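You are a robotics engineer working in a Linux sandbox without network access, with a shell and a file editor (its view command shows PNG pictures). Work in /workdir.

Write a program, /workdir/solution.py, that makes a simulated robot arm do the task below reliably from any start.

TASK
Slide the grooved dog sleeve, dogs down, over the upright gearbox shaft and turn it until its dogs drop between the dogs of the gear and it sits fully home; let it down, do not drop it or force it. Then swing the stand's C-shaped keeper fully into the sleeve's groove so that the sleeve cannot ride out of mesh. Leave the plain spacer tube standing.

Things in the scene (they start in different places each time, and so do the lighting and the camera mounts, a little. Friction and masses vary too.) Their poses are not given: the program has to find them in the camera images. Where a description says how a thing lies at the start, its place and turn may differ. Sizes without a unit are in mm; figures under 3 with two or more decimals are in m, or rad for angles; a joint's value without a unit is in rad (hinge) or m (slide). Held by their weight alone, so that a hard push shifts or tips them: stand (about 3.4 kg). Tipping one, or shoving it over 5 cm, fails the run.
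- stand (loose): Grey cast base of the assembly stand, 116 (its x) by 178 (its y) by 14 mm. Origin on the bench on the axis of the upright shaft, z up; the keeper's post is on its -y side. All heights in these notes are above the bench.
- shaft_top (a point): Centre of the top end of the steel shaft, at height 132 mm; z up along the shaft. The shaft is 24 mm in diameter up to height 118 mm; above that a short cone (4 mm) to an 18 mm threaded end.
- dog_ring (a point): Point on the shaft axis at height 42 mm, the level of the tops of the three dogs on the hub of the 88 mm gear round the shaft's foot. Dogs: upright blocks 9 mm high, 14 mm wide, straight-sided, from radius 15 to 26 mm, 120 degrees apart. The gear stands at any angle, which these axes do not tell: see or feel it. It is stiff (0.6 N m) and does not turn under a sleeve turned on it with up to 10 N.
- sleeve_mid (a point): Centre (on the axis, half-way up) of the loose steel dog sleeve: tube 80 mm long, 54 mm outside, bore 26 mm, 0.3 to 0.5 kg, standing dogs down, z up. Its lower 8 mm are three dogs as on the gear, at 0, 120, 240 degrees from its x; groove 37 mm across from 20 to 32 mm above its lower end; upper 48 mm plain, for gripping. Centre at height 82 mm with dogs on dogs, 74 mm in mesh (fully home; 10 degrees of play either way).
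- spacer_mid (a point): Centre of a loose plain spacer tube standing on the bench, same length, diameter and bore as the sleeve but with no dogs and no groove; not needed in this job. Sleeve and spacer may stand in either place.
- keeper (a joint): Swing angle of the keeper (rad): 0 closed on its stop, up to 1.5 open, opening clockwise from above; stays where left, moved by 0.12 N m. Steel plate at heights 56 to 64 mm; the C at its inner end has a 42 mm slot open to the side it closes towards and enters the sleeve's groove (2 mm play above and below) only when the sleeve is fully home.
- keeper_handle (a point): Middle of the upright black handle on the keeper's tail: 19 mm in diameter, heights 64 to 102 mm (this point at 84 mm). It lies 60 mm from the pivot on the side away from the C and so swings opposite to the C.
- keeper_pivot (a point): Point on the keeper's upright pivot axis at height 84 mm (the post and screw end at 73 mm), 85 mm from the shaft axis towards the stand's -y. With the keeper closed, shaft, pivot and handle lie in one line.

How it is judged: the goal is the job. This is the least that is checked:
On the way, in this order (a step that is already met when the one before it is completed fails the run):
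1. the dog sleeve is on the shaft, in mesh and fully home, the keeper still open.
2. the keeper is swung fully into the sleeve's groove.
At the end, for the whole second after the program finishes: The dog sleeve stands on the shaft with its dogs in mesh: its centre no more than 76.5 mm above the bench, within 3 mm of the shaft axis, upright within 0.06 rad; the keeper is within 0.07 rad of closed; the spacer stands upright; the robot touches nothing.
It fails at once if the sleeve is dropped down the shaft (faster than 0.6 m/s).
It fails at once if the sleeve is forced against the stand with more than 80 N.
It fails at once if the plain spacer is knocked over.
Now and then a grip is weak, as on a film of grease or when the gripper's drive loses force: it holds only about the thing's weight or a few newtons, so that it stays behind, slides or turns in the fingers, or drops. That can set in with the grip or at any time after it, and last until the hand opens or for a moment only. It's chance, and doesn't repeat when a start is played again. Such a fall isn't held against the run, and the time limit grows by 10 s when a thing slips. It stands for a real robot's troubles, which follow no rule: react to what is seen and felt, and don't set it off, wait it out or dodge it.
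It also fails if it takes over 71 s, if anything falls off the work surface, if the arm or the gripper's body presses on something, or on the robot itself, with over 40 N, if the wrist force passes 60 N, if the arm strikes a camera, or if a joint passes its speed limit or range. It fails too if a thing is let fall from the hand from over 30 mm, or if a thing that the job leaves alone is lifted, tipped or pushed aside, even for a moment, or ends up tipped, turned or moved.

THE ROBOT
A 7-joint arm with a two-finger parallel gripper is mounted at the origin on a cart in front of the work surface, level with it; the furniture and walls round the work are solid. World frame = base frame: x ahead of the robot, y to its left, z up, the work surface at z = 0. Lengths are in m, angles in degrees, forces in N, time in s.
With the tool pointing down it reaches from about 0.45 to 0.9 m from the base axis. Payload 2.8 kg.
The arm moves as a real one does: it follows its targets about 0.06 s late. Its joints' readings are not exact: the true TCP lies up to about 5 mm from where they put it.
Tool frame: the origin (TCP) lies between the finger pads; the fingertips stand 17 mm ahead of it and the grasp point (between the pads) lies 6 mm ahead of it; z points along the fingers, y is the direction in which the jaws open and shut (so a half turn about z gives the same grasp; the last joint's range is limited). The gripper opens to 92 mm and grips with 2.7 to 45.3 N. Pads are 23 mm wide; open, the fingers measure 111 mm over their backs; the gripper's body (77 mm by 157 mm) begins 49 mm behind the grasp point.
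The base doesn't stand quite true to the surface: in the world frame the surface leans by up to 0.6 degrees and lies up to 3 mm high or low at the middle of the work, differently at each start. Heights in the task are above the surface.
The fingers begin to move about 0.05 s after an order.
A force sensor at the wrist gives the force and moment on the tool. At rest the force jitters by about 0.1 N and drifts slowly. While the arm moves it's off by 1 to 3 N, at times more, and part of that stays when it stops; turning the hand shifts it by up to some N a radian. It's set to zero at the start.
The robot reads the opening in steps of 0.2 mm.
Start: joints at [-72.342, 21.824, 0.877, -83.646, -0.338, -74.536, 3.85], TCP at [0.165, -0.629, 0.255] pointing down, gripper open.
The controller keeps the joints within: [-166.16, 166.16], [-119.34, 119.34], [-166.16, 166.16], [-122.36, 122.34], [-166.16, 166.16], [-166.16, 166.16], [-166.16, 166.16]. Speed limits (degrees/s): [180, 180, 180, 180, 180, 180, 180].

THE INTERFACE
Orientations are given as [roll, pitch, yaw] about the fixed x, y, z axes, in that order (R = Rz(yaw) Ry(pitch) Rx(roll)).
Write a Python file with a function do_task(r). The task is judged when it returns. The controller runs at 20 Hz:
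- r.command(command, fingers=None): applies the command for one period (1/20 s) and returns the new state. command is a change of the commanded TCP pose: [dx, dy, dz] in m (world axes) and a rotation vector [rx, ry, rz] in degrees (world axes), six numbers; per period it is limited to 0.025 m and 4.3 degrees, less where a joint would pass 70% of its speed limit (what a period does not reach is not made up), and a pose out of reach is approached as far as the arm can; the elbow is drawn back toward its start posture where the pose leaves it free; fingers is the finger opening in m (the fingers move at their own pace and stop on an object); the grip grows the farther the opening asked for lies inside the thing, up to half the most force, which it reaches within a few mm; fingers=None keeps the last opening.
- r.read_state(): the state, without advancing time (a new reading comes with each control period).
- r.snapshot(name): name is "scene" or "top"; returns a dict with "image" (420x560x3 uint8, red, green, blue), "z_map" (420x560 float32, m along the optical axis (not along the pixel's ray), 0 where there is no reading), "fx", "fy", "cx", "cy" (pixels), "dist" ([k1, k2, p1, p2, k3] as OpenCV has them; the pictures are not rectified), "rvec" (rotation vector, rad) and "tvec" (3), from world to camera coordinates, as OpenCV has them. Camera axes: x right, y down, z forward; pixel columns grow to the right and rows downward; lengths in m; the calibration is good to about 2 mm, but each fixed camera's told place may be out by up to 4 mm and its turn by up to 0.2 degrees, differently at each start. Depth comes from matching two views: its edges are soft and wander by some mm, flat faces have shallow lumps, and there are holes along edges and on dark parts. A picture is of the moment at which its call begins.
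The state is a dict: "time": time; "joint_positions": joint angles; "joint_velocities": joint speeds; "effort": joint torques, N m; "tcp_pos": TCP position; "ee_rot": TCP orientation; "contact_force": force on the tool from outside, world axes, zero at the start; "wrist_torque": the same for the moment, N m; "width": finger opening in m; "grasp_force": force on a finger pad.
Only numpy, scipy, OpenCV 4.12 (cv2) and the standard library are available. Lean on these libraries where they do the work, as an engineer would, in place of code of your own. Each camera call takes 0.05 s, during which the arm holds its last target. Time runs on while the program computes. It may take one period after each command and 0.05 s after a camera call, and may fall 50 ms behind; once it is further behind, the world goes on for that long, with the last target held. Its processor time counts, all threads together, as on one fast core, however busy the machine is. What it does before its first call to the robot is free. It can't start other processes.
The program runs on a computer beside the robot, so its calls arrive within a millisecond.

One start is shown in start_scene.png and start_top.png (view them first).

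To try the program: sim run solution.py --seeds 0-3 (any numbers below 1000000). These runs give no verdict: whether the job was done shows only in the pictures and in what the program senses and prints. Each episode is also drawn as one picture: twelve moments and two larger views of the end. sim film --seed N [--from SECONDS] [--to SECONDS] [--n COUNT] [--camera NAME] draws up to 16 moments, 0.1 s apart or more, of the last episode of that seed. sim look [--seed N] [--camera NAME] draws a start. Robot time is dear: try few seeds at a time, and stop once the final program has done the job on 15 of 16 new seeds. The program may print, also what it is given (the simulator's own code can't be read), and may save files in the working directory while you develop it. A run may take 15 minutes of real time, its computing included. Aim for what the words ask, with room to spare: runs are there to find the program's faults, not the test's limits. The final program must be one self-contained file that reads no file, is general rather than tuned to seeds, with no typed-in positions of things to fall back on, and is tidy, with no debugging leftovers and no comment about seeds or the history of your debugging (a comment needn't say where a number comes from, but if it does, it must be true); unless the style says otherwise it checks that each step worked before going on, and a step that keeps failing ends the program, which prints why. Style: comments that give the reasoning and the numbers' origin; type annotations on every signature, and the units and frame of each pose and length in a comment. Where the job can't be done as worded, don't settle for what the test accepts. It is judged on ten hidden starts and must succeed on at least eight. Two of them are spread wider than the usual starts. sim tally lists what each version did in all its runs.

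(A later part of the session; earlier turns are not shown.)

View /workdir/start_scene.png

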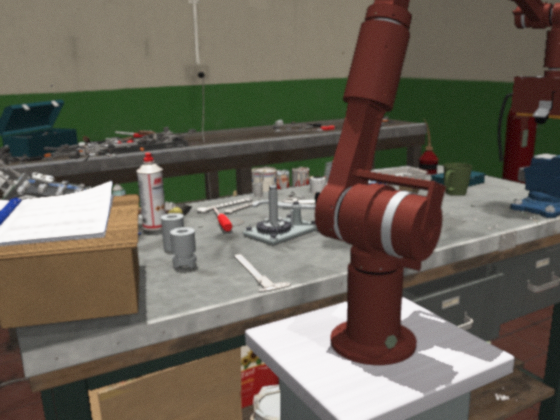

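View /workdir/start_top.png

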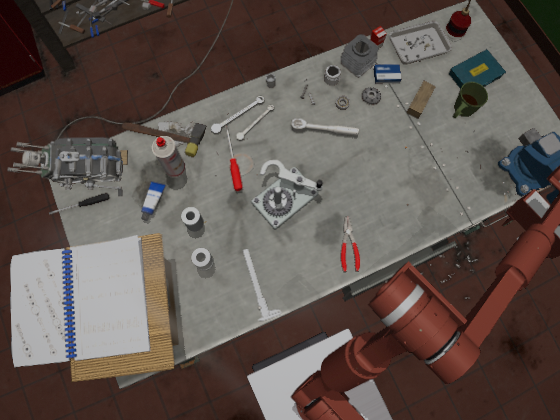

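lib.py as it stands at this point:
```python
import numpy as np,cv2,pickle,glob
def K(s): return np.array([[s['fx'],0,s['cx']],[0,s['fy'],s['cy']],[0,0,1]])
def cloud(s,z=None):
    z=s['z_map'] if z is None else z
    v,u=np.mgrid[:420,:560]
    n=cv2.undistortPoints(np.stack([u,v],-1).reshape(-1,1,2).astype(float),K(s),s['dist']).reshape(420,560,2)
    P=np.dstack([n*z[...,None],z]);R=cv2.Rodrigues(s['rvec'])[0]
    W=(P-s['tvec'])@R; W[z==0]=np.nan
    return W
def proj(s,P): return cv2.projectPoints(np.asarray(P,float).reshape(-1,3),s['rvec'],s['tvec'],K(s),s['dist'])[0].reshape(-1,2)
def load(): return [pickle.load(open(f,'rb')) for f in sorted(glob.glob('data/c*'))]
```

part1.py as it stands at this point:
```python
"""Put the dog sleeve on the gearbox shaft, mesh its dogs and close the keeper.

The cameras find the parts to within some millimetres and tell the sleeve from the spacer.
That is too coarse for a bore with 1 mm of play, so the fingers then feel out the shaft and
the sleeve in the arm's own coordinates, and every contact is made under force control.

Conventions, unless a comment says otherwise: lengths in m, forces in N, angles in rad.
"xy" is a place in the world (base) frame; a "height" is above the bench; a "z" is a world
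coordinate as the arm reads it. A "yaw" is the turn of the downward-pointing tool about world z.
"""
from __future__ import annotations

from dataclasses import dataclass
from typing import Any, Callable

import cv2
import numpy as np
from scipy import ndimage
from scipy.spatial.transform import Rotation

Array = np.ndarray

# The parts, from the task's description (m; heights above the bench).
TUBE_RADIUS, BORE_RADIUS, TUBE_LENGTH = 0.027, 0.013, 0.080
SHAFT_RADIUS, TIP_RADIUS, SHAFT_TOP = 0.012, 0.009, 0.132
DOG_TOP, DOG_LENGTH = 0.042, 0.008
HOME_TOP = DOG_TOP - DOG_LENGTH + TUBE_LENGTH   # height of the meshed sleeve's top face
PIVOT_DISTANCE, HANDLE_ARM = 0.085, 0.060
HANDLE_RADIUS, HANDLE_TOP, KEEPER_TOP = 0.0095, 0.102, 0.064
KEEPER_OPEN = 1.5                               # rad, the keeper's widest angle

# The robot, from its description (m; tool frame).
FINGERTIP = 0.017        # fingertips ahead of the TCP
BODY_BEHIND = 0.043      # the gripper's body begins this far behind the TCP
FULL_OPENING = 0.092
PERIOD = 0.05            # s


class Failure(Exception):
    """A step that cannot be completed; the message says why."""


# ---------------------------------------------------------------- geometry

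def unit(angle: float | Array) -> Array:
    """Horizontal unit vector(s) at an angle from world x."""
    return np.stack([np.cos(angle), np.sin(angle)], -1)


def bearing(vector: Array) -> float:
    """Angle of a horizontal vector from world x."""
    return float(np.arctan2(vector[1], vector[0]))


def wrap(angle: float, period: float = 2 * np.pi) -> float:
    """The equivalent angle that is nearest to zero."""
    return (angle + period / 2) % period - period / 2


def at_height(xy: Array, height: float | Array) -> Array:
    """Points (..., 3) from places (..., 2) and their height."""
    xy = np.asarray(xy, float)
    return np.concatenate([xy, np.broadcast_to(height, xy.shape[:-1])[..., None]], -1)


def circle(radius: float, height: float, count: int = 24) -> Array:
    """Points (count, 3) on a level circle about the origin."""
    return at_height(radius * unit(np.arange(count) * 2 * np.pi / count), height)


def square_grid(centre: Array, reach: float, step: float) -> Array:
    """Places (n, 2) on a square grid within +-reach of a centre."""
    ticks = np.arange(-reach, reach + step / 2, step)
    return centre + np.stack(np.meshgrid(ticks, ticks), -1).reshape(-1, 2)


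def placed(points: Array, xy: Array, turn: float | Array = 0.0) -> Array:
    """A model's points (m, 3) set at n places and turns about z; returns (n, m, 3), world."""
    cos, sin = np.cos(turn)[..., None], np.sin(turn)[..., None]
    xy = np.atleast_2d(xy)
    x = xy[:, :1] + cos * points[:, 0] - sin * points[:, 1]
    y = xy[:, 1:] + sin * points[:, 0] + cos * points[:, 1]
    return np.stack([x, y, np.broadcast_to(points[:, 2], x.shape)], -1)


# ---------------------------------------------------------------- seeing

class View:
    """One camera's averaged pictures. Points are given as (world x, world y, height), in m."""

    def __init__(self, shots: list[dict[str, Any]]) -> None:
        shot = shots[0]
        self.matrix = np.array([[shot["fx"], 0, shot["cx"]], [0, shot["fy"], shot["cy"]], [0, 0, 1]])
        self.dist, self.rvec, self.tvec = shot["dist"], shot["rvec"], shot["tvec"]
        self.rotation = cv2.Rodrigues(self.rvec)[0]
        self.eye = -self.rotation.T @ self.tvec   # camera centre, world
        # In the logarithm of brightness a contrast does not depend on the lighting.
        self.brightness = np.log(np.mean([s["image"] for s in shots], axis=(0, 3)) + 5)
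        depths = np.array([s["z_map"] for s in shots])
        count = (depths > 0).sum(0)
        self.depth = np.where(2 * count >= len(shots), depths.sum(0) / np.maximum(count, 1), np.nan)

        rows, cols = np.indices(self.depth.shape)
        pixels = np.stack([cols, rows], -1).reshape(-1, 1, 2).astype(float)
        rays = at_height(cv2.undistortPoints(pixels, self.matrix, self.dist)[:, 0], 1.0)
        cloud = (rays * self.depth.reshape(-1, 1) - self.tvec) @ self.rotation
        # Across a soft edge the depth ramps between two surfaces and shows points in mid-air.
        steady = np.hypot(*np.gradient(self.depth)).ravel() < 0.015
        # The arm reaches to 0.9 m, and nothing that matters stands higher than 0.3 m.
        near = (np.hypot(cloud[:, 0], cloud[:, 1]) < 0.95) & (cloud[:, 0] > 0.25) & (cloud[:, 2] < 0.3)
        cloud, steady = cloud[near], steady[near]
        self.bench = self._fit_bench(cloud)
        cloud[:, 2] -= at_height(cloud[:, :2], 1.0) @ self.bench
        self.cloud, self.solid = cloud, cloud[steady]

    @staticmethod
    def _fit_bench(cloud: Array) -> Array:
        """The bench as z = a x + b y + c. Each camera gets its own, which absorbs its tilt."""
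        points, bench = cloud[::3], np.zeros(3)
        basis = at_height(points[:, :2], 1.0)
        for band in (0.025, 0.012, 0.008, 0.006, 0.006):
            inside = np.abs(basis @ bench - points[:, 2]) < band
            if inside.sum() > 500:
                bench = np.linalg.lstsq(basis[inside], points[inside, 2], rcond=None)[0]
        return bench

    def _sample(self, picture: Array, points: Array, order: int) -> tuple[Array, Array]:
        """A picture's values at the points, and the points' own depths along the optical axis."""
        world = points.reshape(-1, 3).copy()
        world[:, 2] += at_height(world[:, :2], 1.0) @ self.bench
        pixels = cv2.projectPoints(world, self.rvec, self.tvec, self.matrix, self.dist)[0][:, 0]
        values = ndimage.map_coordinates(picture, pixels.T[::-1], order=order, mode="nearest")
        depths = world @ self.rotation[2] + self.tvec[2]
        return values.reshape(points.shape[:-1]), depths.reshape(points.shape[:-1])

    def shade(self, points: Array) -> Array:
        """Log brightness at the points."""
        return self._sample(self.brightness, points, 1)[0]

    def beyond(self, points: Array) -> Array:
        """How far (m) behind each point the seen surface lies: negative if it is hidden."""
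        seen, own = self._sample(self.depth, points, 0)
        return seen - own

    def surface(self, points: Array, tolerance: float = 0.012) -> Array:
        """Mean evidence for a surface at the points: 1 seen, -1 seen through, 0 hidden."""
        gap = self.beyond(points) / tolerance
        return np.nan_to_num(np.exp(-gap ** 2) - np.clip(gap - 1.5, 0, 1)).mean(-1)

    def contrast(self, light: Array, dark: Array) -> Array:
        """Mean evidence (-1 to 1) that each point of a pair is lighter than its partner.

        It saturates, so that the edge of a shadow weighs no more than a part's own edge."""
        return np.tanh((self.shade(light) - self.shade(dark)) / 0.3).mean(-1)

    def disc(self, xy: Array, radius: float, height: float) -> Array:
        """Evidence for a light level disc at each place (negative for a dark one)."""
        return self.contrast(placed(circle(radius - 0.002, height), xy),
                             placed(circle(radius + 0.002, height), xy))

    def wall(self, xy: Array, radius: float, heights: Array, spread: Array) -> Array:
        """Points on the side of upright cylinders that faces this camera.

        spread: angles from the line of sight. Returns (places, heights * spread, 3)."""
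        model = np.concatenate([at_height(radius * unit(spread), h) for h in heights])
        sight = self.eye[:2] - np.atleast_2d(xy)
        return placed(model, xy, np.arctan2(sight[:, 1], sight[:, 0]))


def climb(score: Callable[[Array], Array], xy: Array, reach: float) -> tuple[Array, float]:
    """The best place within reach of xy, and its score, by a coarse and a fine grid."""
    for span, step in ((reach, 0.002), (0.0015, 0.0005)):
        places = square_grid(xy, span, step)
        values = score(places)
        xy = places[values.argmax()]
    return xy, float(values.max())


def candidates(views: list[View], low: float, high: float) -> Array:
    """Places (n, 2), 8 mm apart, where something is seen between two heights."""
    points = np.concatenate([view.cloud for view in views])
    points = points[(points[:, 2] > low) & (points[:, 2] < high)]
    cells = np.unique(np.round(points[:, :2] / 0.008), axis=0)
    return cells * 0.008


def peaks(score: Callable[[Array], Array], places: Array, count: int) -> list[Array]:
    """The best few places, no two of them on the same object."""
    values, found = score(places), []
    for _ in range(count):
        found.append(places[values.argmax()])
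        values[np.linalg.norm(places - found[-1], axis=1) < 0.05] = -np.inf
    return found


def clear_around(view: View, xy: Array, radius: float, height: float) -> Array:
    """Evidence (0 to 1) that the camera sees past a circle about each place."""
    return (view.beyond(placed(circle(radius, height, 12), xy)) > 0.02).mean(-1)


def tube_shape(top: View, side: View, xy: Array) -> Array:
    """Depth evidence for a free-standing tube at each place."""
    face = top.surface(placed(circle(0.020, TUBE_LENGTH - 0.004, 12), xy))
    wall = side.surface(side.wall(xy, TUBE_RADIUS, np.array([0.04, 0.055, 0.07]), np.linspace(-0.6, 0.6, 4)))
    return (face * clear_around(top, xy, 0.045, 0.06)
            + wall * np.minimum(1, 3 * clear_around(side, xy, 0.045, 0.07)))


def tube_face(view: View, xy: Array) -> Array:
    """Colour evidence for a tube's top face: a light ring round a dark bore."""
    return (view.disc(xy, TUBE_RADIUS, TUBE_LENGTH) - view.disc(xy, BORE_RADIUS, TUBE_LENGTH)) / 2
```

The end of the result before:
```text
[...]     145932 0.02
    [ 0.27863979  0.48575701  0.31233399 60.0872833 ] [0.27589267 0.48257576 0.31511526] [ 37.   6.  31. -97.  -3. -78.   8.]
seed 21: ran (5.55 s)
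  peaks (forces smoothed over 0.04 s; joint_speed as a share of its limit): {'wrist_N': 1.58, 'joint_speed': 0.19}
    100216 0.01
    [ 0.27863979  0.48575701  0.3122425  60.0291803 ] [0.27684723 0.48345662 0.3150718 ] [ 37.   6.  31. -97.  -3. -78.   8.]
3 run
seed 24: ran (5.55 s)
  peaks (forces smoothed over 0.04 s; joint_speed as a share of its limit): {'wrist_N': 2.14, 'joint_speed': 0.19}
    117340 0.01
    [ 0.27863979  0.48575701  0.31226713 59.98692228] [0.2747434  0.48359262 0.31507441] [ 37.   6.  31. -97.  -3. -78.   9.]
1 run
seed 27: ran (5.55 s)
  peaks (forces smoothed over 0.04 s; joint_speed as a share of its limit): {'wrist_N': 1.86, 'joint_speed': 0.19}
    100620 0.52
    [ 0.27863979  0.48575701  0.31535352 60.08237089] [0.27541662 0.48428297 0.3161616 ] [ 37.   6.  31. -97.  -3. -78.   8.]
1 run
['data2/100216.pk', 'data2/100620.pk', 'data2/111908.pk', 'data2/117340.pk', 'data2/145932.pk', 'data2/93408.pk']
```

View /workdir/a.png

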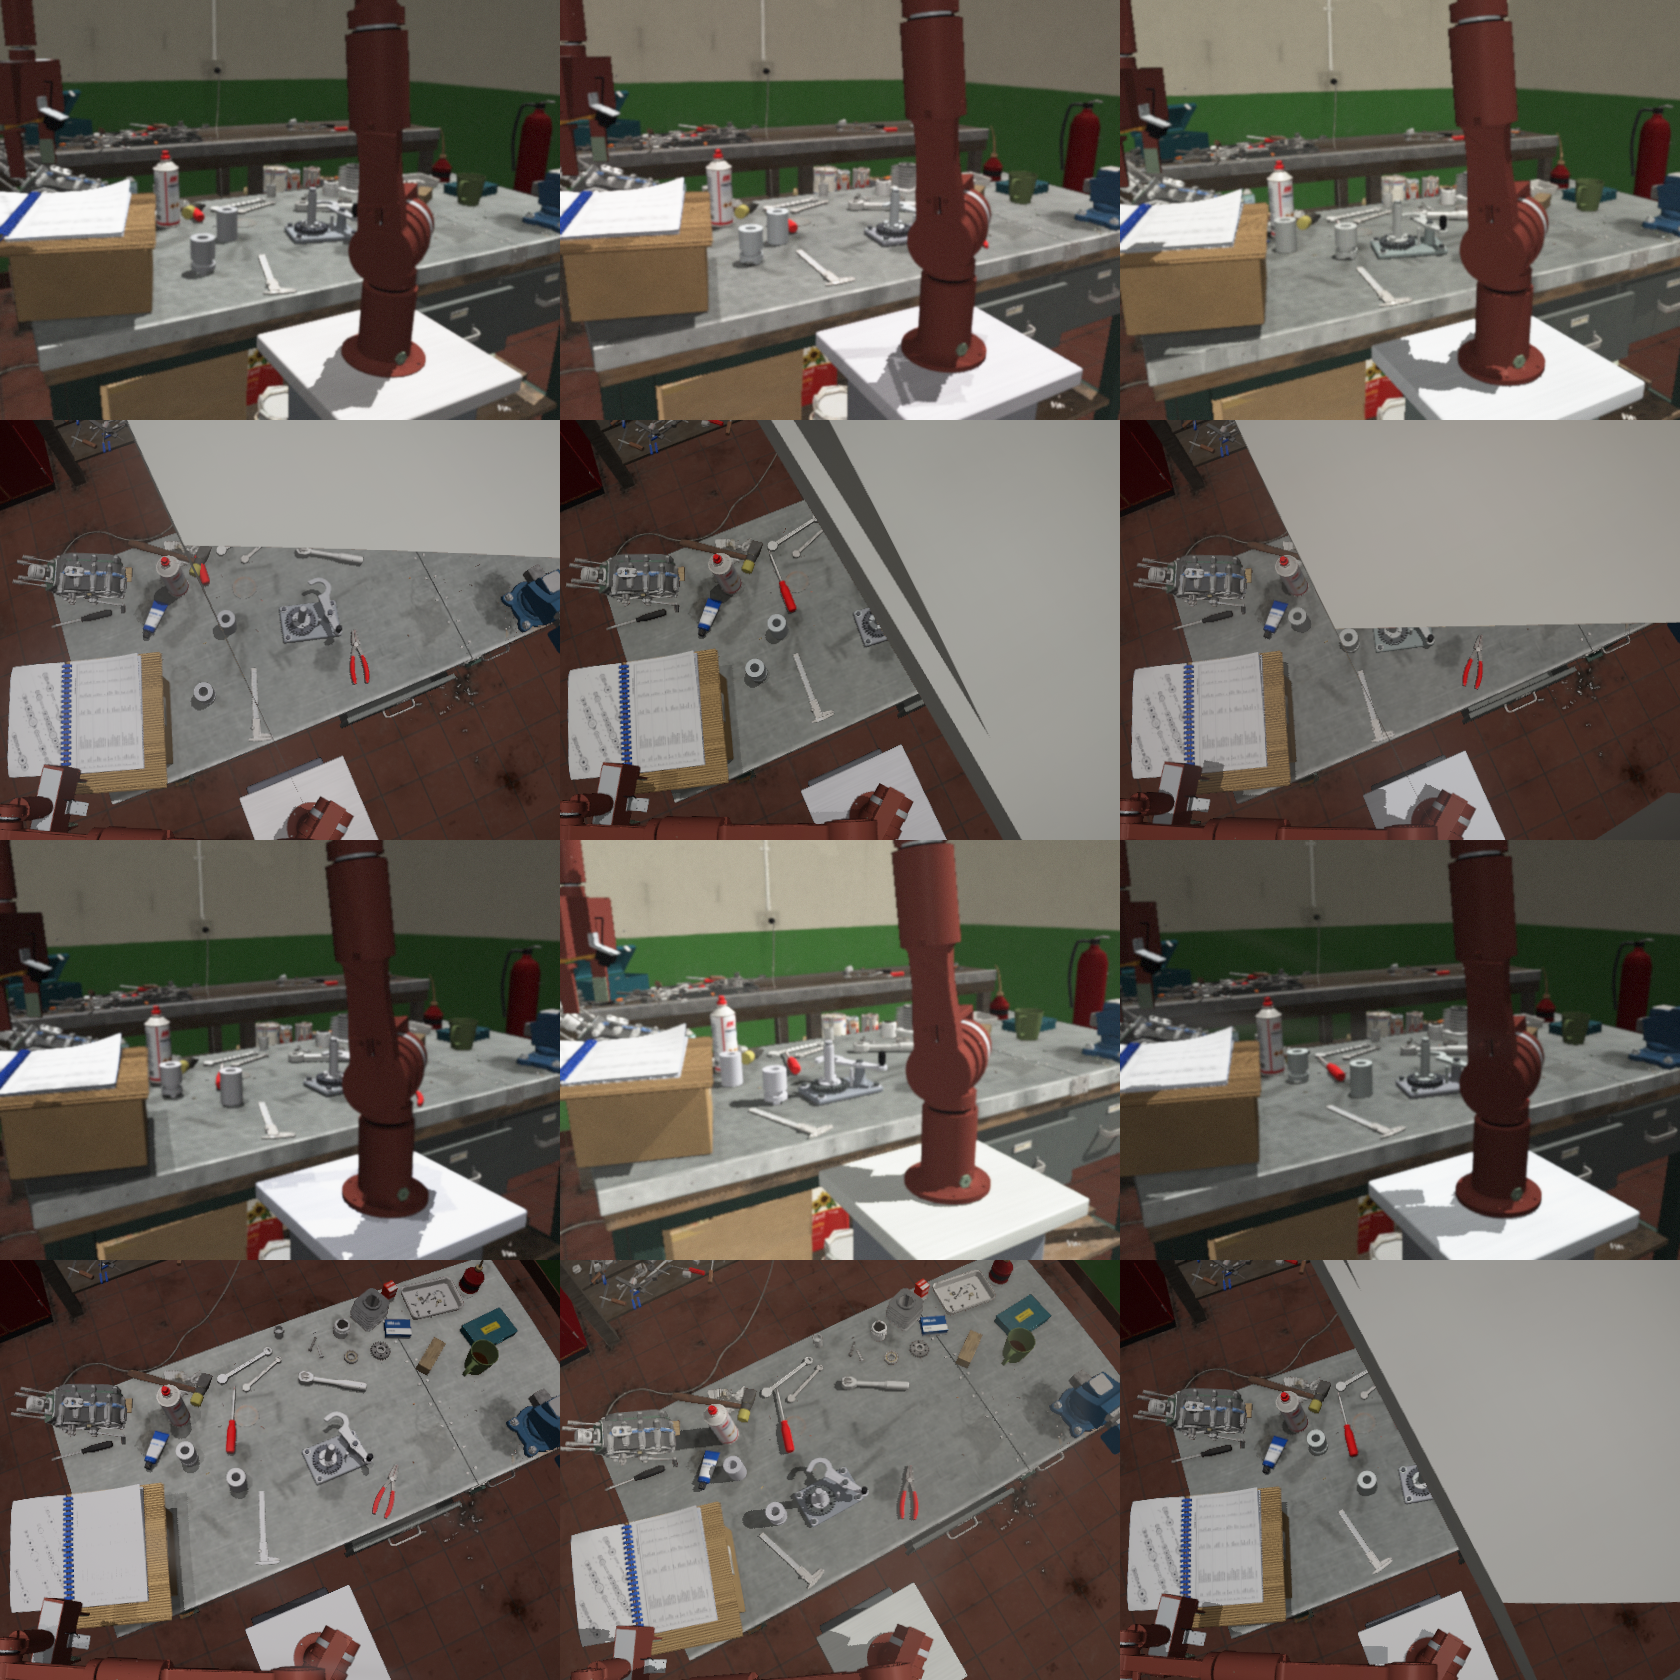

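```bash
cd /workdir; python3 - <<'E'
s=open('part1.py').read()
s=s[:s.index('def tube_shape')]
s=s.replace('''        self.cloud, self.solid = cloud, cloud[steady]
''','''        self.cloud, self.solid = cloud, cloud[steady]
        self.shift = np.zeros(2)   # where this camera sees things, less where the top one does
''').replace('''        world[:, 2] += at_height(world''','''        world[:, :2] += self.shift
        world[:, 2] += at_height(world''').replace('''    points = np.concatenate([view.cloud for view in views])
''','''    points = np.concatenate([view.cloud - at_height(view.shift, 0.0) for view in views])
''')
s+='''def tube_wall(side: View, xy: Array) -> Array:
    """Depth evidence for the plain upper part of a tube, seen from the side."""
    return side.surface(side.wall(xy, TUBE_RADIUS, np.array([0.04, 0.055, 0.07]), np.linspace(-0.6, 0.6, 4)))


def tube_face(view: View, xy: Array) -> Array:
    """Colour evidence for a tube's top face: a light ring round a dark bore."""
    return (view.disc(xy, TUBE_RADIUS, TUBE_LENGTH) - view.disc(xy, BORE_RADIUS, TUBE_LENGTH)) / 2


@dataclass
class Tube:
    """An upright tube as the two cameras see it."""
    xy: Array          # world, m, from the top camera where that sees it
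    side_xy: Array     # world, m, from the side camera
    top_score: float   # about 0.85 in clear view
    side_score: float  # about 1.3 in clear view

    @property
    def in_top(self) -> bool:
        return self.top_score > 0.4

    @property
    def in_side(self) -> bool:
        return self.side_score > 0.9


def find_tubes(top: View, side: View) -> list[Tube]:
    """The upright tubes, two at most: depth proposes places and the colour edges refine them."""
    def outline(xy: Array) -> Array:
        face = top.surface(placed(circle(0.020, TUBE_LENGTH - 0.004, 12), xy))
        return (face * clear_around(top, xy, 0.045, 0.06)
                + tube_wall(side, xy) * np.minimum(1, 3 * clear_around(side, xy, 0.045, 0.07)))

    tubes: list[Tube] = []
    for rough in peaks(outline, candidates([top, side], 0.06, 0.09), 5):
        # The two cameras' depths can disagree by 20 mm, so each is fitted by itself.
        xy, top_score = climb(lambda p: tube_face(top, p), rough, 0.024)
        side_xy, side_score = climb(lambda p: tube_wall(side, p) + tube_face(side, p), rough, 0.024)
        tube = Tube(xy, side_xy, top_score, side_score)
        if not tube.in_top:
            tube.xy = side_xy
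        if (tube.in_top or tube.in_side) and all(np.linalg.norm(tube.xy - t.xy) > 0.04 for t in tubes):
            tubes.append(tube)
    return sorted(tubes, key=lambda t: -t.top_score - t.side_score)[:2]


def grooved(top: View, side: View, tube: Tube) -> float:
    """Evidence that a tube is the sleeve (positive) and not the spacer (negative)."""
    # From the side a plain wall has one shade from top to bottom; groove and dogs break that.
    heights = np.arange(0.005, 0.0341, 0.002)
    spread = np.linspace(-1.0, 1.0, 21)
    wall = side.wall(tube.side_xy, TUBE_RADIUS, heights, spread).reshape(len(heights), len(spread), 3)
    in_view = np.all(side.beyond(wall) > -0.025, axis=0)
    from_side = 0.0
    if in_view.any():
        variation = np.median(side.shade(wall).std(0)[in_view])
        from_side = np.clip(np.log(variation / 0.035), -1, 1) * min(1.0, in_view.sum() / 10)
    # From above, the groove's lower flank (20 mm up) shows as a light arc across the dark wall.
    from_top = 0.0
    if tube.in_top:
        spread = np.linspace(-0.7, 0.7, 15)
        wall = top.wall(tube.xy, TUBE_RADIUS, np.array([0.048, 0.025, 0.010]), spread)
        above, arc, below = top.shade(wall).reshape(3, -1)
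        from_top = np.clip((np.mean(arc - (above + below) / 2) - 0.03) / 0.08, -1, 1)
    if DBG: print('(%5.2f %5.2f)' % (from_side, from_top), end=' ')
    return float(from_side + 0.7 * from_top)


def align(side: View, tubes: list[Tube]) -> None:
    """Bring the side camera into agreement with the top one on the tubes that both see."""
    shifts = [t.side_xy - t.xy for t in tubes if t.in_top and t.in_side]
    if shifts:
        side.shift = np.mean(shifts, axis=0)
    for tube in tubes:
        if not tube.in_top:
            tube.xy = tube.side_xy - side.shift


def find_shaft(top: View, side: View) -> Array | None:
    """The shaft's xy (world, m), or None if neither camera sees it."""
    gear = circle(0.036, 0.028, 12)   # the gear's top face, height as measured by the top camera

    def from_top(xy: Array) -> Array:
        tip = top.surface(placed(circle(0.004, SHAFT_TOP - 0.005, 4), xy), 0.025)
        return (tip + top.surface(placed(gear, xy))) * clear_around(top, xy, 0.03, 0.11)

    def from_side(xy: Array) -> Array:
        wall = side.wall(xy, SHAFT_RADIUS, np.arange(0.055, 0.116, 0.01), np.array([-0.3, 0.0, 0.3]))
        return side.surface(wall) * np.minimum(1, 3 * clear_around(side, xy, 0.035, 0.10))

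    def top_edges(xy: Array) -> Array:
        # Light tip and hub on a dark gear.
        return (2 * top.disc(xy, TIP_RADIUS, SHAFT_TOP) + top.disc(xy, 0.026, 0.036)
                - top.disc(xy, 0.043, 0.026)) / 4

    def side_fit(xy: Array) -> Array:
        return from_side(xy) + side.surface(placed(gear, xy), 0.02) + top_edges(xy)

    rough = peaks(lambda p: from_top(p) + from_side(p), candidates([top, side], 0.09, 0.14), 3)
    xy, score = max((climb(top_edges, p, 0.016) for p in rough), key=lambda fit: fit[1])
    if DBG: print('top %.2f' % score, end=' ')
    if score > 0.45:
        return xy
    xy, score = max((climb(side_fit, p, 0.016) for p in rough), key=lambda fit: fit[1])
    if DBG: print('side %.2f %.2f' % (score, from_side(xy)[0]), end=' ')
    return xy if score > 0.7 else None


def find_handle(top: View, side: View, shaft: Array) -> Array:
    """The keeper's handle (world xy, m), from a fit of the stand's turn and the keeper's angle.

    Hidden parts count neither way, so a corner of the base is enough to say roughly where the
    handle must be. Outlines that the task does not give were measured in the top camera."""
    def base_outline(margin: float, height: float) -> Array:
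        x, far, near = 0.058 + margin, 0.058 + margin, -0.120 - margin   # stand frame
        corners = np.array([[x, far], [-x, far], [-x, near], [x, near]])
        sides = [np.linspace(corners[i - 1], corners[i], 10, endpoint=False) for i in range(4)]
        return at_height(np.concatenate(sides), height)

    turns = np.radians(np.arange(0, 360, 2.0))
    bolts = [np.array([x, y, 0.0]) for x in (-0.046, 0.046) for y in (0.046, -0.103)]
    washers, heads = (np.concatenate([b + circle(r, 0.017, 8) for b in bolts]) for r in (0.009, 0.004))
    base = top.contrast(placed(washers, shaft, turns), placed(heads, shaft, turns))
    # The side camera looks at 16 degrees to the bench, so there 6 mm of height is 22 mm of depth.
    for view, tolerance in ((top, 0.006), (side, 0.022)):
        base += view.surface(placed(base_outline(-0.008, 0.014), shaft, turns), tolerance)
        base += view.surface(placed(base_outline(0.010, 0.0), shaft, turns), tolerance)

    # Keeper frame: origin on the pivot, y towards the C, whose back is on the +x side.
    plate = at_height(np.concatenate([
        np.linspace([0, -0.04], [0, 0.05], 10),
        [0, PIVOT_DISTANCE] + 0.027 * unit(np.linspace(-1.0, 1.8, 6))]), KEEPER_TOP - 0.003)
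    knob = circle(0.005, HANDLE_TOP - 0.012, 6) + [0, -HANDLE_ARM, 0]
    turn, angle = (a.ravel() for a in np.meshgrid(turns, np.arange(0.7, KEEPER_OPEN + 0.01, 0.05)))
    pivot = shaft + PIVOT_DISTANCE * unit(turn - np.pi / 2)
    score = np.resize(base, turn.shape)
    for view, weight in ((top, 1.0), (side, 0.5)):
        points = placed(knob, pivot, turn - angle)
        # The handle is black: under a third as bright as the picture's middle shade.
        black = np.clip(np.median(view.brightness) - view.shade(points) - 0.6, 0, 0.5) * 2
        hidden = view.beyond(points) < -0.1
        score += weight * (view.surface(placed(plate, pivot, turn - angle)) + (black * ~hidden).mean(-1))
    # With the keeper hidden, this leaves the middle of the open range, from which touch finds it.
    score -= 0.5 * (angle - 1.2) ** 2
    best = score.argmax()
    if DBG: print('yaw %.0f th %.2f s %.2f' % (np.degrees(wrap(turn[best])), angle[best], score[best]), end=' ')
    return pivot[best] - HANDLE_ARM * unit(turn[best] - angle[best] + np.pi / 2)

DBG = False
'''
open('part1.py','w').write(s)
E
cat > t2.py <<'E'
import part1
from part1 import *
import lib,pickle,copy,time,sys,glob,os
part1.DBG=True
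D=lib.load();F=sorted(glob.glob('data/c*'));gt=pickle.load(open('gt.pk','rb'));mode=sys.argv[1]
for i,d in enumerate(D):
    t0=time.time();_,c,p,q=gt[i]
    if mode!='full':
        u=int(lib.proj(d['top'][0],[*c,.03])[0][0])-5 if mode=='half' else 150
        for s in d['top']: s['image'][:330,u:]=160;s['z_map'][:330,u:]=.05
    top,side=View(d['top']),View(d['scene'])
    T=find_tubes(top,side);print('%2d'%i,len(T),end=' ')
    g=[grooved(top,side,t) for t in T];align(side,T)
    print('%5.2f'%(abs(g[0]-g[-1])),T[int(np.argmax(g))].xy.round(2),end=' ')
    S=find_shaft(top,side)
    f='data2/'+F[i].split('_')[1]
    if S is None and os.path.exists(f):
        sh=side.shift;side=View(pickle.load(open(f,'rb'))['scene']);side.shift=sh;S=find_shaft(top,side)
    if S is not None:
        H=find_handle(top,side,S);u=unit(bearing(q-c));e=(H-S)-(q-c)
        print('| S',((S-c)*1e3).round(),'H rad %.0f tan %.0f'%(e@u*1e3,(u[0]*e[1]-u[1]*e[0])*1e3),end=' ')
    print('%.1fs'%(time.time()-t0))
E
for m in full half none; do OMP_NUM_THREADS=1 python3 t2.py $m > o_$m 2>&1 & done; wait; cat o_full o_half o_none
```

```text
 0 2 (-0.72 -0.37) ( 0.96  1.00)  2.63 [0.58 0.08] top 0.53 yaw 14 th 1.15 s 4.25 | S [-1.  1.] H rad 2 tan -0 0.8s
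 1 2 (-1.00 -0.64) ( 0.08  1.00)  2.23 [0.59 0.11] top 0.53 yaw -12 th 1.35 s 4.18 | S [ 0. -0.] H rad -0 tan 1 0.6s
 2 2 ( 1.00  1.00) (-1.00 -0.58)  3.11 [0.72 0.08] top 0.28 side 1.45 0.92 yaw -18 th 1.25 s 1.03 | S [ -507. -1003.] H rad -253 tan -41 0.6s
 3 2 (-1.00 -0.44) ( 1.00  1.00)  3.01 [0.58 0.17] top 0.63 yaw -8 th 1.35 s 4.00 | S [ 0. -0.] H rad -2 tan 1 0.6s
 4 2 ( 1.00  1.00) (-1.00 -0.37)  2.96 [0.47 0.15] top 0.60 yaw -16 th 1.05 s 3.67 | S [-1.  0.] H rad -1 tan 3 0.6s
 5 2 ( 1.00  1.00) (-1.00 -0.48)  3.04 [0.44 0.12] top 0.63 yaw 12 th 1.20 s 3.71 | S [ 1. -0.] H rad 3 tan 3 0.6s
 6 2 ( 0.63  1.00) (-1.00 -0.42)  2.62 [0.48 0.1 ] top 0.65 yaw -4 th 1.35 s 4.34 | S [-1.  0.] H rad -0 tan 3 0.5s
 7 2 (-1.00 -0.42) ( 0.44  1.00)  2.43 [0.63 0.12] top 0.71 yaw -6 th 1.40 s 5.01 | S [-0.  0.] H rad 1 tan 1 0.5s
 8 2 (-1.00 -0.56) ( 0.90  1.00)  2.99 [0.59 0.08] top 0.61 yaw -16 th 1.05 s 4.16 | S [-1. -0.] H rad -1 tan -1 0.6s
 9 2 ( 1.00  1.00) ( 0.00 -0.72)  2.20 [0.55 0.04] top 0.74 yaw -14 th 1.40 s 4.60 | S [-0. -0.] H rad -0 tan 1 0.6s
10 2 ( 1.00  1.00) (-1.00 -0.21)  2.85 [0.51 0.09] top 0.54 yaw 0 th 1.05 s 4.82 | S [ 0. -1.] H rad 2 tan -0 0.6s
11 2 (-1.00 -0.85) ( 0.99  1.00)  3.28 [ 0.59 -0.04] top 0.78 yaw 2 th 1.35 s 3.91 | S [-0. -0.] H rad 0 tan -0 0.6s
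12 2 ( 0.99  1.00) (-1.00 -0.63)  3.13 [0.46 0.15] top 0.55 yaw -16 th 1.35 s 3.95 | S [-1.  0.] H rad 1 tan -1 0.6s
13 2 (-1.00 -0.39) ( 0.97  1.00)  2.94 [0.57 0.03] top 0.24 side 1.57 0.96 yaw -68 th 1.50 s 1.97 | S [ -468. -1004.] H rad -237 tan 55 0.8s
14 2 ( 1.00  1.00) (-1.00 -0.35)  2.94 [0.46 0.08] top 0.70 yaw 6 th 1.15 s 4.58 | S [-0.  0.] H rad 1 tan 4 0.6s
15 2 (-1.00 -0.35) ( 1.00  1.00)  2.95 [ 0.7 -0. ] top 0.61 yaw -14 th 1.15 s 3.59 | S [-1.  0.] H rad 1 tan -0 0.5s
16 2 (-1.00 -0.54) ( 1.00  1.00)  3.08 [0.67 0.14] top 0.64 yaw -2 th 1.35 s 3.40 | S [-1.  0.] H rad 1 tan -3 0.5s
17 2 (-1.00 -0.33) ( 0.00  1.00)  1.93 [0.6  0.06] top 0.60 yaw -4 th 1.05 s 3.42 | S [-0.  0.] H rad 3 tan 5 0.6s
18 2 ( 0.59  1.00) (-1.00 -0.37)  2.55 [0.51 0.14] top 0.23 side 1.53 0.94 yaw -26 th 0.95 s 1.09 | S [ -496. -1009.] H rad -252 tan -49 0.6s
19 2 ( 1.00  1.00) (-1.00 -0.65)  3.15 [0.44 0.2 ] top 0.66 yaw 6 th 1.10 s 3.43 | S [ 0. -0.] H rad 4 tan 3 0.6s
20 2 (-0.97 -0.32) ( 0.91  1.00)  2.81 [0.55 0.11] top 0.68 yaw -18 th 1.40 s 3.85 | S [-1.  0.] H rad -0 tan -3 0.5s
21 2 ( 1.00  1.00) (-0.87 -0.40)  2.85 [0.56 0.16] top 0.64 yaw -10 th 1.25 s 4.44 | S [-0.  1.] H rad 2 tan -1 0.5s
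22 2 (-1.00 -0.50) ( 0.84  1.00)  2.89 [0.52 0.06] top 0.62 yaw -16 th 1.35 s 3.59 | S [-0. -0.] H rad -2 tan 1 0.5s
23 2 ( 1.00  1.00) (-0.80 -0.31)  2.72 [0.53 0.05] top 0.71 yaw 2 th 1.20 s 3.60 | S [-1.  0.] H rad 2 tan 0 0.4s
24 2 (-1.00 -0.51) ( 1.00  1.00)  3.06 [0.69 0.13] top 0.60 yaw -2 th 1.20 s 3.64 | S [-1. -0.] H rad -16 tan 120 0.5s
25 2 ( 0.86  1.00) (-1.00 -0.65)  3.02 [0.42 0.06] top 0.77 yaw -8 th 1.15 s 4.36 | S [-0.  0.] H rad 2 tan -1 0.6s
26 2 ( 1.00  1.00) (-1.00 -0.64)  3.15 [0.43 0.04] top 0.72 yaw 16 th 1.05 s 3.87 | S [-0. -0.] H rad 1 tan 2 0.6s
27 2 (-1.00 -0.62) ( 0.50  1.00)  2.63 [0.6  0.02] top 0.64 yaw -10 th 1.05 s 3.83 | S [-0. -0.] H rad 1 tan 0 0.6s
28 2 ( 0.30  0.98) (-1.00 -0.38)  2.25 [0.51 0.09] top 0.72 yaw 4 th 1.35 s 3.64 | S [-0.  0.] H rad 2 tan 1 0.6s
29 2 (-1.00 -0.32) ( 0.03  1.00)  1.95 [0.6  0.13] top 0.68 yaw -16 th 1.15 s 3.75 | S [-1.  0.] H rad 2 tan 0 0.6s
30 2 ( 1.00  1.00) (-1.00 -0.64)  3.15 [0.54 0.  ] top 0.75 yaw -8 th 1.40 s 4.50 | S [ 0. -0.] H rad 2 tan 1 0.6s
31 2 (-1.00 -0.61) ( 0.10  1.00)  2.23 [0.67 0.17] top 0.65 yaw -16 th 1.40 s 4.92 | S [-1. -0.] H rad 0 tan -0 0.6s
32 2 (-1.00 -0.46) ( 0.79  1.00)  2.82 [0.55 0.04] top 0.67 yaw -4 th 1.30 s 4.07 | S [-0.  0.] H rad 3 tan 4 0.6s
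33 2 (-1.00 -1.00) ( 0.90  1.00)  3.30 [0.58 0.03] top 0.70 yaw -10 th 1.25 s 4.12 | S [-1.  1.] H rad 1 tan 2 0.6s
34 2 ( 1.00  1.00) (-1.00 -0.39)  2.98 [0.48 0.06] top 0.69 yaw 8 th 1.40 s 3.62 | S [-0. -0.] H rad 1 tan -2 0.6s
35 2 ( 0.47  1.00) (-1.00 -0.45)  2.48 [0.47 0.18] top 0.76 yaw 8 th 1.40 s 4.68 | S [-1.  0.] H rad 3 tan 1 0.4s
 0 2 ( 0.96  1.00) (-0.72  0.00)  2.38 [0.58 0.08] top 0.23 side 1.47 0.90 yaw -30 th 1.10 s 1.14 | S [-324. -848.] H rad -29 tan -85 0.8s
 1 2 (-1.00 -0.66) ( 0.08  1.00)  2.24 [0.59 0.11] top 0.21 side 1.31 0.92 yaw 90 th 0.95 s 0.84 | S [-234.  456.] H rad -162 tan 121 0.7s
 2 2 ( 1.00  0.00) (-1.00  0.00)  2.00 [0.71 0.08] top 0.21 side 1.45 0.92 yaw -20 th 1.10 s 1.02 | S [ -510. -1004.] H rad -257 tan -45 0.6s
 3 2 (-1.00 -0.44) ( 1.00  1.00)  3.01 [0.58 0.17] top 0.27 side 1.27 0.66 yaw -34 th 1.20 s 0.40 | S [-201.  653.] H rad -4 tan -46 0.7s
 4 2 ( 1.00  1.00) (-1.00 -0.37)  2.96 [0.47 0.15] top 0.23 side 1.44 0.95 yaw 82 th 1.30 s 1.37 | S [-220.  528.] H rad -135 tan 116 0.6s
 5 2 ( 1.00  1.00) (-1.00 -0.48)  3.04 [0.44 0.12] top 0.19 side 1.46 0.93 yaw -80 th 1.20 s 1.05 | S [-121. -660.] H rad -119 tan -120 0.7s
 6 2 ( 0.63  1.00) (-1.00 -0.42)  2.62 [0.48 0.1 ] top 0.22 side 1.27 0.82 yaw -32 th 1.05 s 1.12 | S [-203.  525.] H rad 4 tan -43 0.7s
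 7 2 (-1.00 -0.42) ( 0.44  1.00)  2.43 [0.63 0.12] top 0.26 side 1.21 0.98 yaw 46 th 1.15 s 0.31 | S [260. 196.] H rad -46 tan 103 0.7s
 8 2 (-1.00 -0.56) ( 0.90  1.00)  2.99 [0.59 0.08] top 0.24 side 1.51 0.92 yaw -38 th 1.20 s 1.09 | S [-326. -804.] H rad -19 tan -52 0.6s
 9 2 ( 1.00  1.00) ( 0.00 -0.69)  2.19 [0.55 0.04] top 0.22 side 1.25 0.83 yaw 42 th 1.25 s 0.77 | S [345. 269.] H rad -53 tan 102 0.7s
10 2 ( 1.00  1.00) (-1.00 -0.21)  2.85 [0.51 0.09] top 0.20 side 1.47 0.69 yaw 0 th 1.00 s 2.05 | S [ 7. -5.] H rad 4 tan 2 0.7s
11 2 (-1.00 -0.85) ( 0.99  1.00)  3.28 [ 0.59 -0.04] top 0.23 side 1.53 0.89 yaw -28 th 1.20 s 1.05 | S [ -95. -771.] H rad -7 tan -55 0.6s
12 2 ( 0.99  1.00) (-1.00 -0.64)  3.14 [0.46 0.15] top 0.24 side 1.34 0.82 yaw -42 th 1.15 s 0.97 | S [-218. -684.] H rad -0 tan -47 0.7s
13 2 (-1.00  0.00) ( 0.97  0.00)  1.97 [0.57 0.03] top 0.24 side 1.33 0.83 yaw 82 th 1.50 s 1.39 | S [-484.  225.] H rad -93 tan -94 0.8s
14 2 ( 1.00  1.00) (-1.00 -0.35)  2.94 [0.46 0.08] top 0.26 side 1.22 0.83 yaw 16 th 1.45 s 2.01 | S [-205.  518.] H rad -12 tan 11 0.7s
15 2 (-1.00 -0.35) ( 1.00  1.00)  2.95 [ 0.7 -0. ] top 0.22 side 1.24 0.93 yaw 86 th 1.30 s 1.03 | S [-247.  506.] H rad -135 tan 116 0.6s
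16 2 (-1.00 -0.48) ( 1.00  1.00)  3.04 [0.67 0.14] top 0.29 side 1.47 0.96 yaw -26 th 1.15 s 1.07 | S [-189. -644.] H rad 1 tan -44 0.7s
17 2 (-1.00 -0.33) ( 0.00  1.00)  1.93 [0.6  0.06] top 0.23 side 1.44 0.82 yaw -22 th 1.15 s 1.00 | S [-218. -726.] H rad -7 tan -38 0.8s
18 2 ( 0.59  0.00) (-0.10  0.00)  0.69 [0.52 0.14] top 0.17 side 1.53 0.93 yaw -26 th 0.95 s 1.09 | S [ -491. -1007.] H rad -252 tan -49 0.8s
19 2 ( 1.00  1.00) (-1.00 -0.63)  3.14 [0.44 0.2 ] top 0.22 side 1.34 0.98 yaw 76 th 0.95 s 1.18 | S [-134.  535.] H rad -86 tan 125 0.7s
20 2 (-0.97 -0.31) ( 0.91  1.00)  2.80 [0.55 0.11] top 0.25 side 1.52 0.93 yaw -24 th 1.00 s 1.09 | S [-275. -739.] H rad 15 tan 2 0.7s
21 2 ( 1.00  1.00) (-0.87 -0.41)  2.86 [0.56 0.16] top 0.23 side 1.54 0.93 yaw -22 th 1.15 s 1.18 | S [-238. -794.] H rad 4 tan -22 0.6s
22 2 (-1.00 -0.51) ( 0.84  1.00)  2.89 [0.52 0.06] top 0.24 side 1.20 0.86 yaw -48 th 1.50 s 0.37 | S [-148.  667.] H rad -27 tan -61 0.5s
23 2 ( 1.00  1.00) (-0.80 -0.31)  2.72 [0.53 0.05] top 0.16 side 1.45 0.98 yaw 82 th 1.20 s 1.00 | S [-186.  564.] H rad -98 tan 119 0.6s
24 2 (-1.00 -0.52) ( 1.00  1.00)  3.06 [0.69 0.13] top 0.29 side 1.16 0.83 yaw 70 th 1.35 s 2.09 | S [-306.  572.] H rad -128 tan 50 0.6s
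25 2 ( 0.86  1.00) (-1.00 -0.65)  3.02 [0.42 0.06] top 0.27 side 1.44 0.91 yaw -28 th 1.15 s 1.09 | S [-166. -830.] H rad -6 tan -43 0.6s
26 2 ( 1.00  1.00) (-1.00 -0.63)  3.14 [0.43 0.04] top 0.20 side 1.37 0.94 yaw 84 th 1.45 s 0.87 | S [-128.  430.] H rad -71 tan 96 0.6s
27 2 (-1.00 -0.62) ( 0.50  1.00)  2.64 [0.6  0.02] top 0.23 side 1.33 0.82 yaw -32 th 1.15 s 1.12 | S [-160. -703.] H rad -13 tan -50 0.6s
28 2 ( 0.30  0.98) (-1.00 -0.38)  2.25 [0.51 0.09] top 0.23 side 1.58 0.69 yaw 8 th 1.40 s 1.86 | S [ 4. -2.] H rad -1 tan 7 0.6s
29 2 (-1.00 -0.32) ( 0.03  1.00)  1.95 [0.6  0.13] top 0.24 side 1.46 0.85 yaw -16 th 1.25 s 0.98 | S [-145. -666.] H rad -2 tan -4 0.6s
30 2 ( 1.00  1.00) (-1.00 -0.63)  3.14 [0.54 0.  ] top 0.26 side 1.50 0.91 yaw -28 th 1.15 s 1.16 | S [-133. -787.] H rad 8 tan -30 0.6s
31 2 (-1.00 -0.62) ( 0.10  1.00)  2.23 [0.67 0.17] top 0.29 side 1.16 0.67 yaw -44 th 1.15 s 0.94 | S [-250. -749.] H rad 1 tan -48 0.6s
32 2 (-1.00 -0.46) ( 0.79  1.00)  2.82 [0.55 0.04] top 0.23 side 1.47 0.77 yaw -12 th 1.25 s 1.69 | S [ 8. -6.] H rad 4 tan -10 0.7s
33 2 (-1.00 -1.00) ( 0.90  1.00)  3.30 [0.58 0.03] top 0.27 side 1.55 0.92 yaw -24 th 1.15 s 1.16 | S [-145. -682.] H rad 3 tan -23 0.7s
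34 2 ( 1.00  1.00) (-1.00 -0.39)  2.97 [0.48 0.06] top 0.15 side 1.43 0.86 yaw -76 th 1.20 s 1.38 | S [ 6. -1.] H rad -91 tan -119 0.7s
35 2 ( 0.47  1.00) (-1.00 -0.45)  2.48 [0.47 0.18] top 0.29 side 1.39 0.77 yaw 10 th 1.35 s 2.16 | S [ 6. -4.] H rad 5 tan 7 0.7s
 0 2 (-0.72  0.00) ( 0.96  0.00)  1.68 [0.58 0.08] top 0.17 side 1.47 0.90 yaw -30 th 1.15 s 1.13 | S [-324. -851.] H rad -32 tan -85 0.9s
 1 2 (-1.00  0.00) (-0.78  0.00)  0.22 [0.39 0.5 ] top 0.17 side 1.52 0.92 yaw -30 th 1.10 s 1.14 | S [-241. -778.] H rad 7 tan -26 0.7s
 2 2 (-0.77  0.00) ( 1.00  0.00)  1.77 [0.71 0.08] top 0.22 side 1.45 0.92 yaw -20 th 1.10 s 1.02 | S [ -510. -1004.] H rad -257 tan -45 0.7s
 3 2 (-1.00  0.00) ( 1.00  0.00)  2.00 [0.58 0.17] top 0.27 side 1.31 0.72 yaw -20 th 1.25 s 1.03 | S [-299. -803.] H rad 1 tan -20 0.7s
 4 2 ( 1.00  0.00) (-1.00  0.00)  2.00 [0.47 0.15] top 0.28 side 1.43 0.98 yaw -20 th 1.45 s 0.90 | S [-213.  528.] H rad -19 tan -21 0.7s
 5 2 ( 1.00  0.00) (-0.91  0.00)  1.91 [0.45 0.12] top 0.19 side 1.48 0.94 yaw -32 th 1.15 s 0.99 | S [-135. -667.] H rad -26 tan -81 0.7s
 6 2 ( 0.63  0.00) (-1.00  0.00)  1.63 [0.49 0.1 ] top 0.18 side 1.53 0.94 yaw -68 th 1.20 s 1.03 | S [-201. -817.] H rad -53 tan -104 0.8s
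 7 2 (-1.00  0.00) ( 0.44  0.00)  1.44 [0.64 0.12] top 0.20 side 1.23 0.88 yaw 6 th 1.40 s 1.82 | S [-192.  467.] H rad -2 tan 24 0.8s
 8 2 (-1.00  0.00) ( 0.90  0.00)  1.90 [0.58 0.08] top 0.23 side 1.50 0.92 yaw -38 th 1.20 s 1.08 | S [-329. -811.] H rad -19 tan -52 0.7s
 9 2 ( 1.00  0.00) (-0.87  0.00)  1.87 [0.54 0.04] top 0.24 side 1.40 0.84 yaw -14 th 0.95 s 1.35 | S [-138.  505.] H rad 15 tan 23 0.8s
10 2 ( 1.00  0.00) (-1.00  0.00)  2.00 [0.5  0.09] top 0.18 side 1.15 0.77 yaw 18 th 1.20 s 1.66 | S [-150.  449.] H rad -7 tan 31 0.8s
11 2 (-1.00  0.00) ( 0.99  0.00)  1.99 [ 0.6  -0.04] top 0.21 side 1.53 0.89 yaw -26 th 1.10 s 1.05 | S [ -90. -767.] H rad 1 tan -48 0.6s
12 2 ( 0.99  0.00) (-1.00  0.00)  1.99 [0.45 0.15] top 0.23 side 1.34 0.82 yaw -42 th 1.15 s 0.97 | S [-226. -684.] H rad -0 tan -47 0.5s
13 2 (-1.00  0.00) ( 0.97  0.00)  1.97 [0.57 0.03] top 0.25 side 1.34 0.83 yaw 92 th 1.05 s 0.73 | S [-484.  225.] H rad -51 tan -83 0.6s
14 2 ( 1.00  0.00) (-0.49  0.00)  1.49 [0.45 0.08] top 0.26 side 1.42 0.84 yaw -22 th 1.10 s 0.99 | S [-227. -761.] H rad -8 tan -52 0.6s
15 2 (-1.00  0.00) (-1.00  0.00)  0.00 [0.61 0.18] top 0.21 side 1.14 0.98 yaw 116 th 1.35 s 0.81 | S [-240.  504.] H rad -188 tan 93 0.6s
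16 2 (-1.00  0.00) ( 1.00  0.00)  2.00 [0.68 0.13] top 0.18 side 1.47 0.96 yaw -26 th 1.15 s 1.07 | S [-186. -646.] H rad 1 tan -44 0.6s
17 2 (-1.00  0.00) (-0.47  0.00)  0.53 [0.38 0.5 ] top 0.24 side 1.28 0.83 yaw 4 th 0.75 s 1.25 | S [-225.  588.] H rad 6 tan 40 0.5s
18 2 ( 0.59  0.00) (-0.10  0.00)  0.69 [0.52 0.14] top 0.15 side 1.53 0.93 yaw -26 th 0.95 s 1.09 | S [ -491. -1007.] H rad -252 tan -49 0.6s
19 2 ( 1.00  0.00) (-1.00  0.00)  2.00 [0.44 0.2 ] top 0.21 side 1.47 0.91 yaw -18 th 1.15 s 1.10 | S [-153. -688.] H rad -8 tan -49 0.5s
20 2 (-0.97  0.00) ( 0.41  0.00)  1.37 [0.33 0.32] top 0.21 side 1.41 0.94 yaw -46 th 1.15 s 0.82 | S [-235. -732.] H rad -1 tan -50 0.5s
21 2 ( 1.00  0.00) (-0.87  0.00)  1.87 [0.57 0.15] top 0.24 side 1.40 0.99 yaw 74 th 1.05 s 0.94 | S [-207.  431.] H rad -112 tan 126 0.5s
22 2 (-1.00  0.00) ( 0.84  0.00)  1.84 [0.52 0.06] top 0.16 side 1.20 0.85 yaw -48 th 1.50 s 0.73 | S [-152.  656.] H rad -27 tan -61 0.5s
23 2 ( 1.00  0.00) (-0.80  0.00)  1.80 [0.53 0.05] top 0.21 side 1.51 0.98 yaw -22 th 1.35 s 0.85 | S [-187.  566.] H rad -16 tan -52 0.6s
24 2 (-1.00  0.00) (-0.28  0.00)  0.72 [0.38 0.5 ] top 0.23 side 1.15 0.99 yaw -28 th 0.85 s 0.44 | S [-270.  721.] H rad 26 tan 122 0.6s
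25 2 ( 0.86  0.00) (-1.00  0.00)  1.86 [0.42 0.05] top 0.18 side 1.45 0.89 yaw -28 th 1.10 s 1.11 | S [-164. -835.] H rad -3 tan -41 0.6s
26 2 ( 1.00  0.00) (-1.00  0.00)  2.00 [0.45 0.02] top 0.25 side 1.15 0.99 yaw 124 th 1.30 s 0.91 | S [-111.  416.] H rad -152 tan 113 0.5s
27 2 (-1.00  0.00) (-0.85  0.00)  0.15 [0.39 0.5 ] top 0.19 side 1.31 0.84 yaw -32 th 1.20 s 1.09 | S [-154. -705.] H rad -16 tan -51 0.5s
28 2 ( 0.30  0.00) (-1.00  0.00)  1.30 [0.52 0.09] top 0.17 side 1.53 0.77 yaw -4 th 1.10 s 1.19 | S [17.  2.] H rad 12 tan -5 0.5s
29 2 ( 0.18  0.00) (-1.00  0.00)  1.18 [0.35 0.39] top 0.20 side 1.26 0.91 yaw -52 th 0.90 s 0.73 | S [-74. 724.] H rad -8 tan -66 0.5s
30 2 ( 1.00  0.00) (-1.00  0.00)  2.00 [0.55 0.  ] top 0.21 side 1.52 0.93 yaw -28 th 1.20 s 1.14 | S [-120. -784.] H rad 6 tan -32 0.5s
31 2 (-1.00  0.00) (-0.72  0.00)  0.28 [0.39 0.51] top 0.16 side 1.20 0.87 yaw -46 th 1.05 s 0.71 | S [-225.  620.] H rad 4 tan -49 0.6s
32 2 (-1.00  0.00) (-0.75  0.00)  0.25 [0.39 0.5 ] top 0.21 side 1.43 0.80 yaw -14 th 1.20 s 1.44 | S [18. -4.] H rad 6 tan -12 0.6s
33 2 (-1.00  0.00) ( 0.90  0.00)  1.90 [0.57 0.03] top 0.25 side 1.29 0.88 yaw -6 th 1.25 s 2.14 | S [-118.  610.] H rad 1 tan 10 0.7s
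34 2 ( 1.00  0.00) (-1.00  0.00)  2.00 [0.48 0.06] top 0.24 side 1.19 0.99 yaw 74 th 1.20 s 0.74 | S [-149.  509.] H rad -68 tan 113 0.7s
35 2 ( 0.47  0.00) ( 1.00  0.00)  0.53 [0.81 0.11] top 0.12 side 1.47 0.95 yaw -20 th 1.20 s 0.94 | S [-175. -848.] H rad 1 tan -47 0.7s
```

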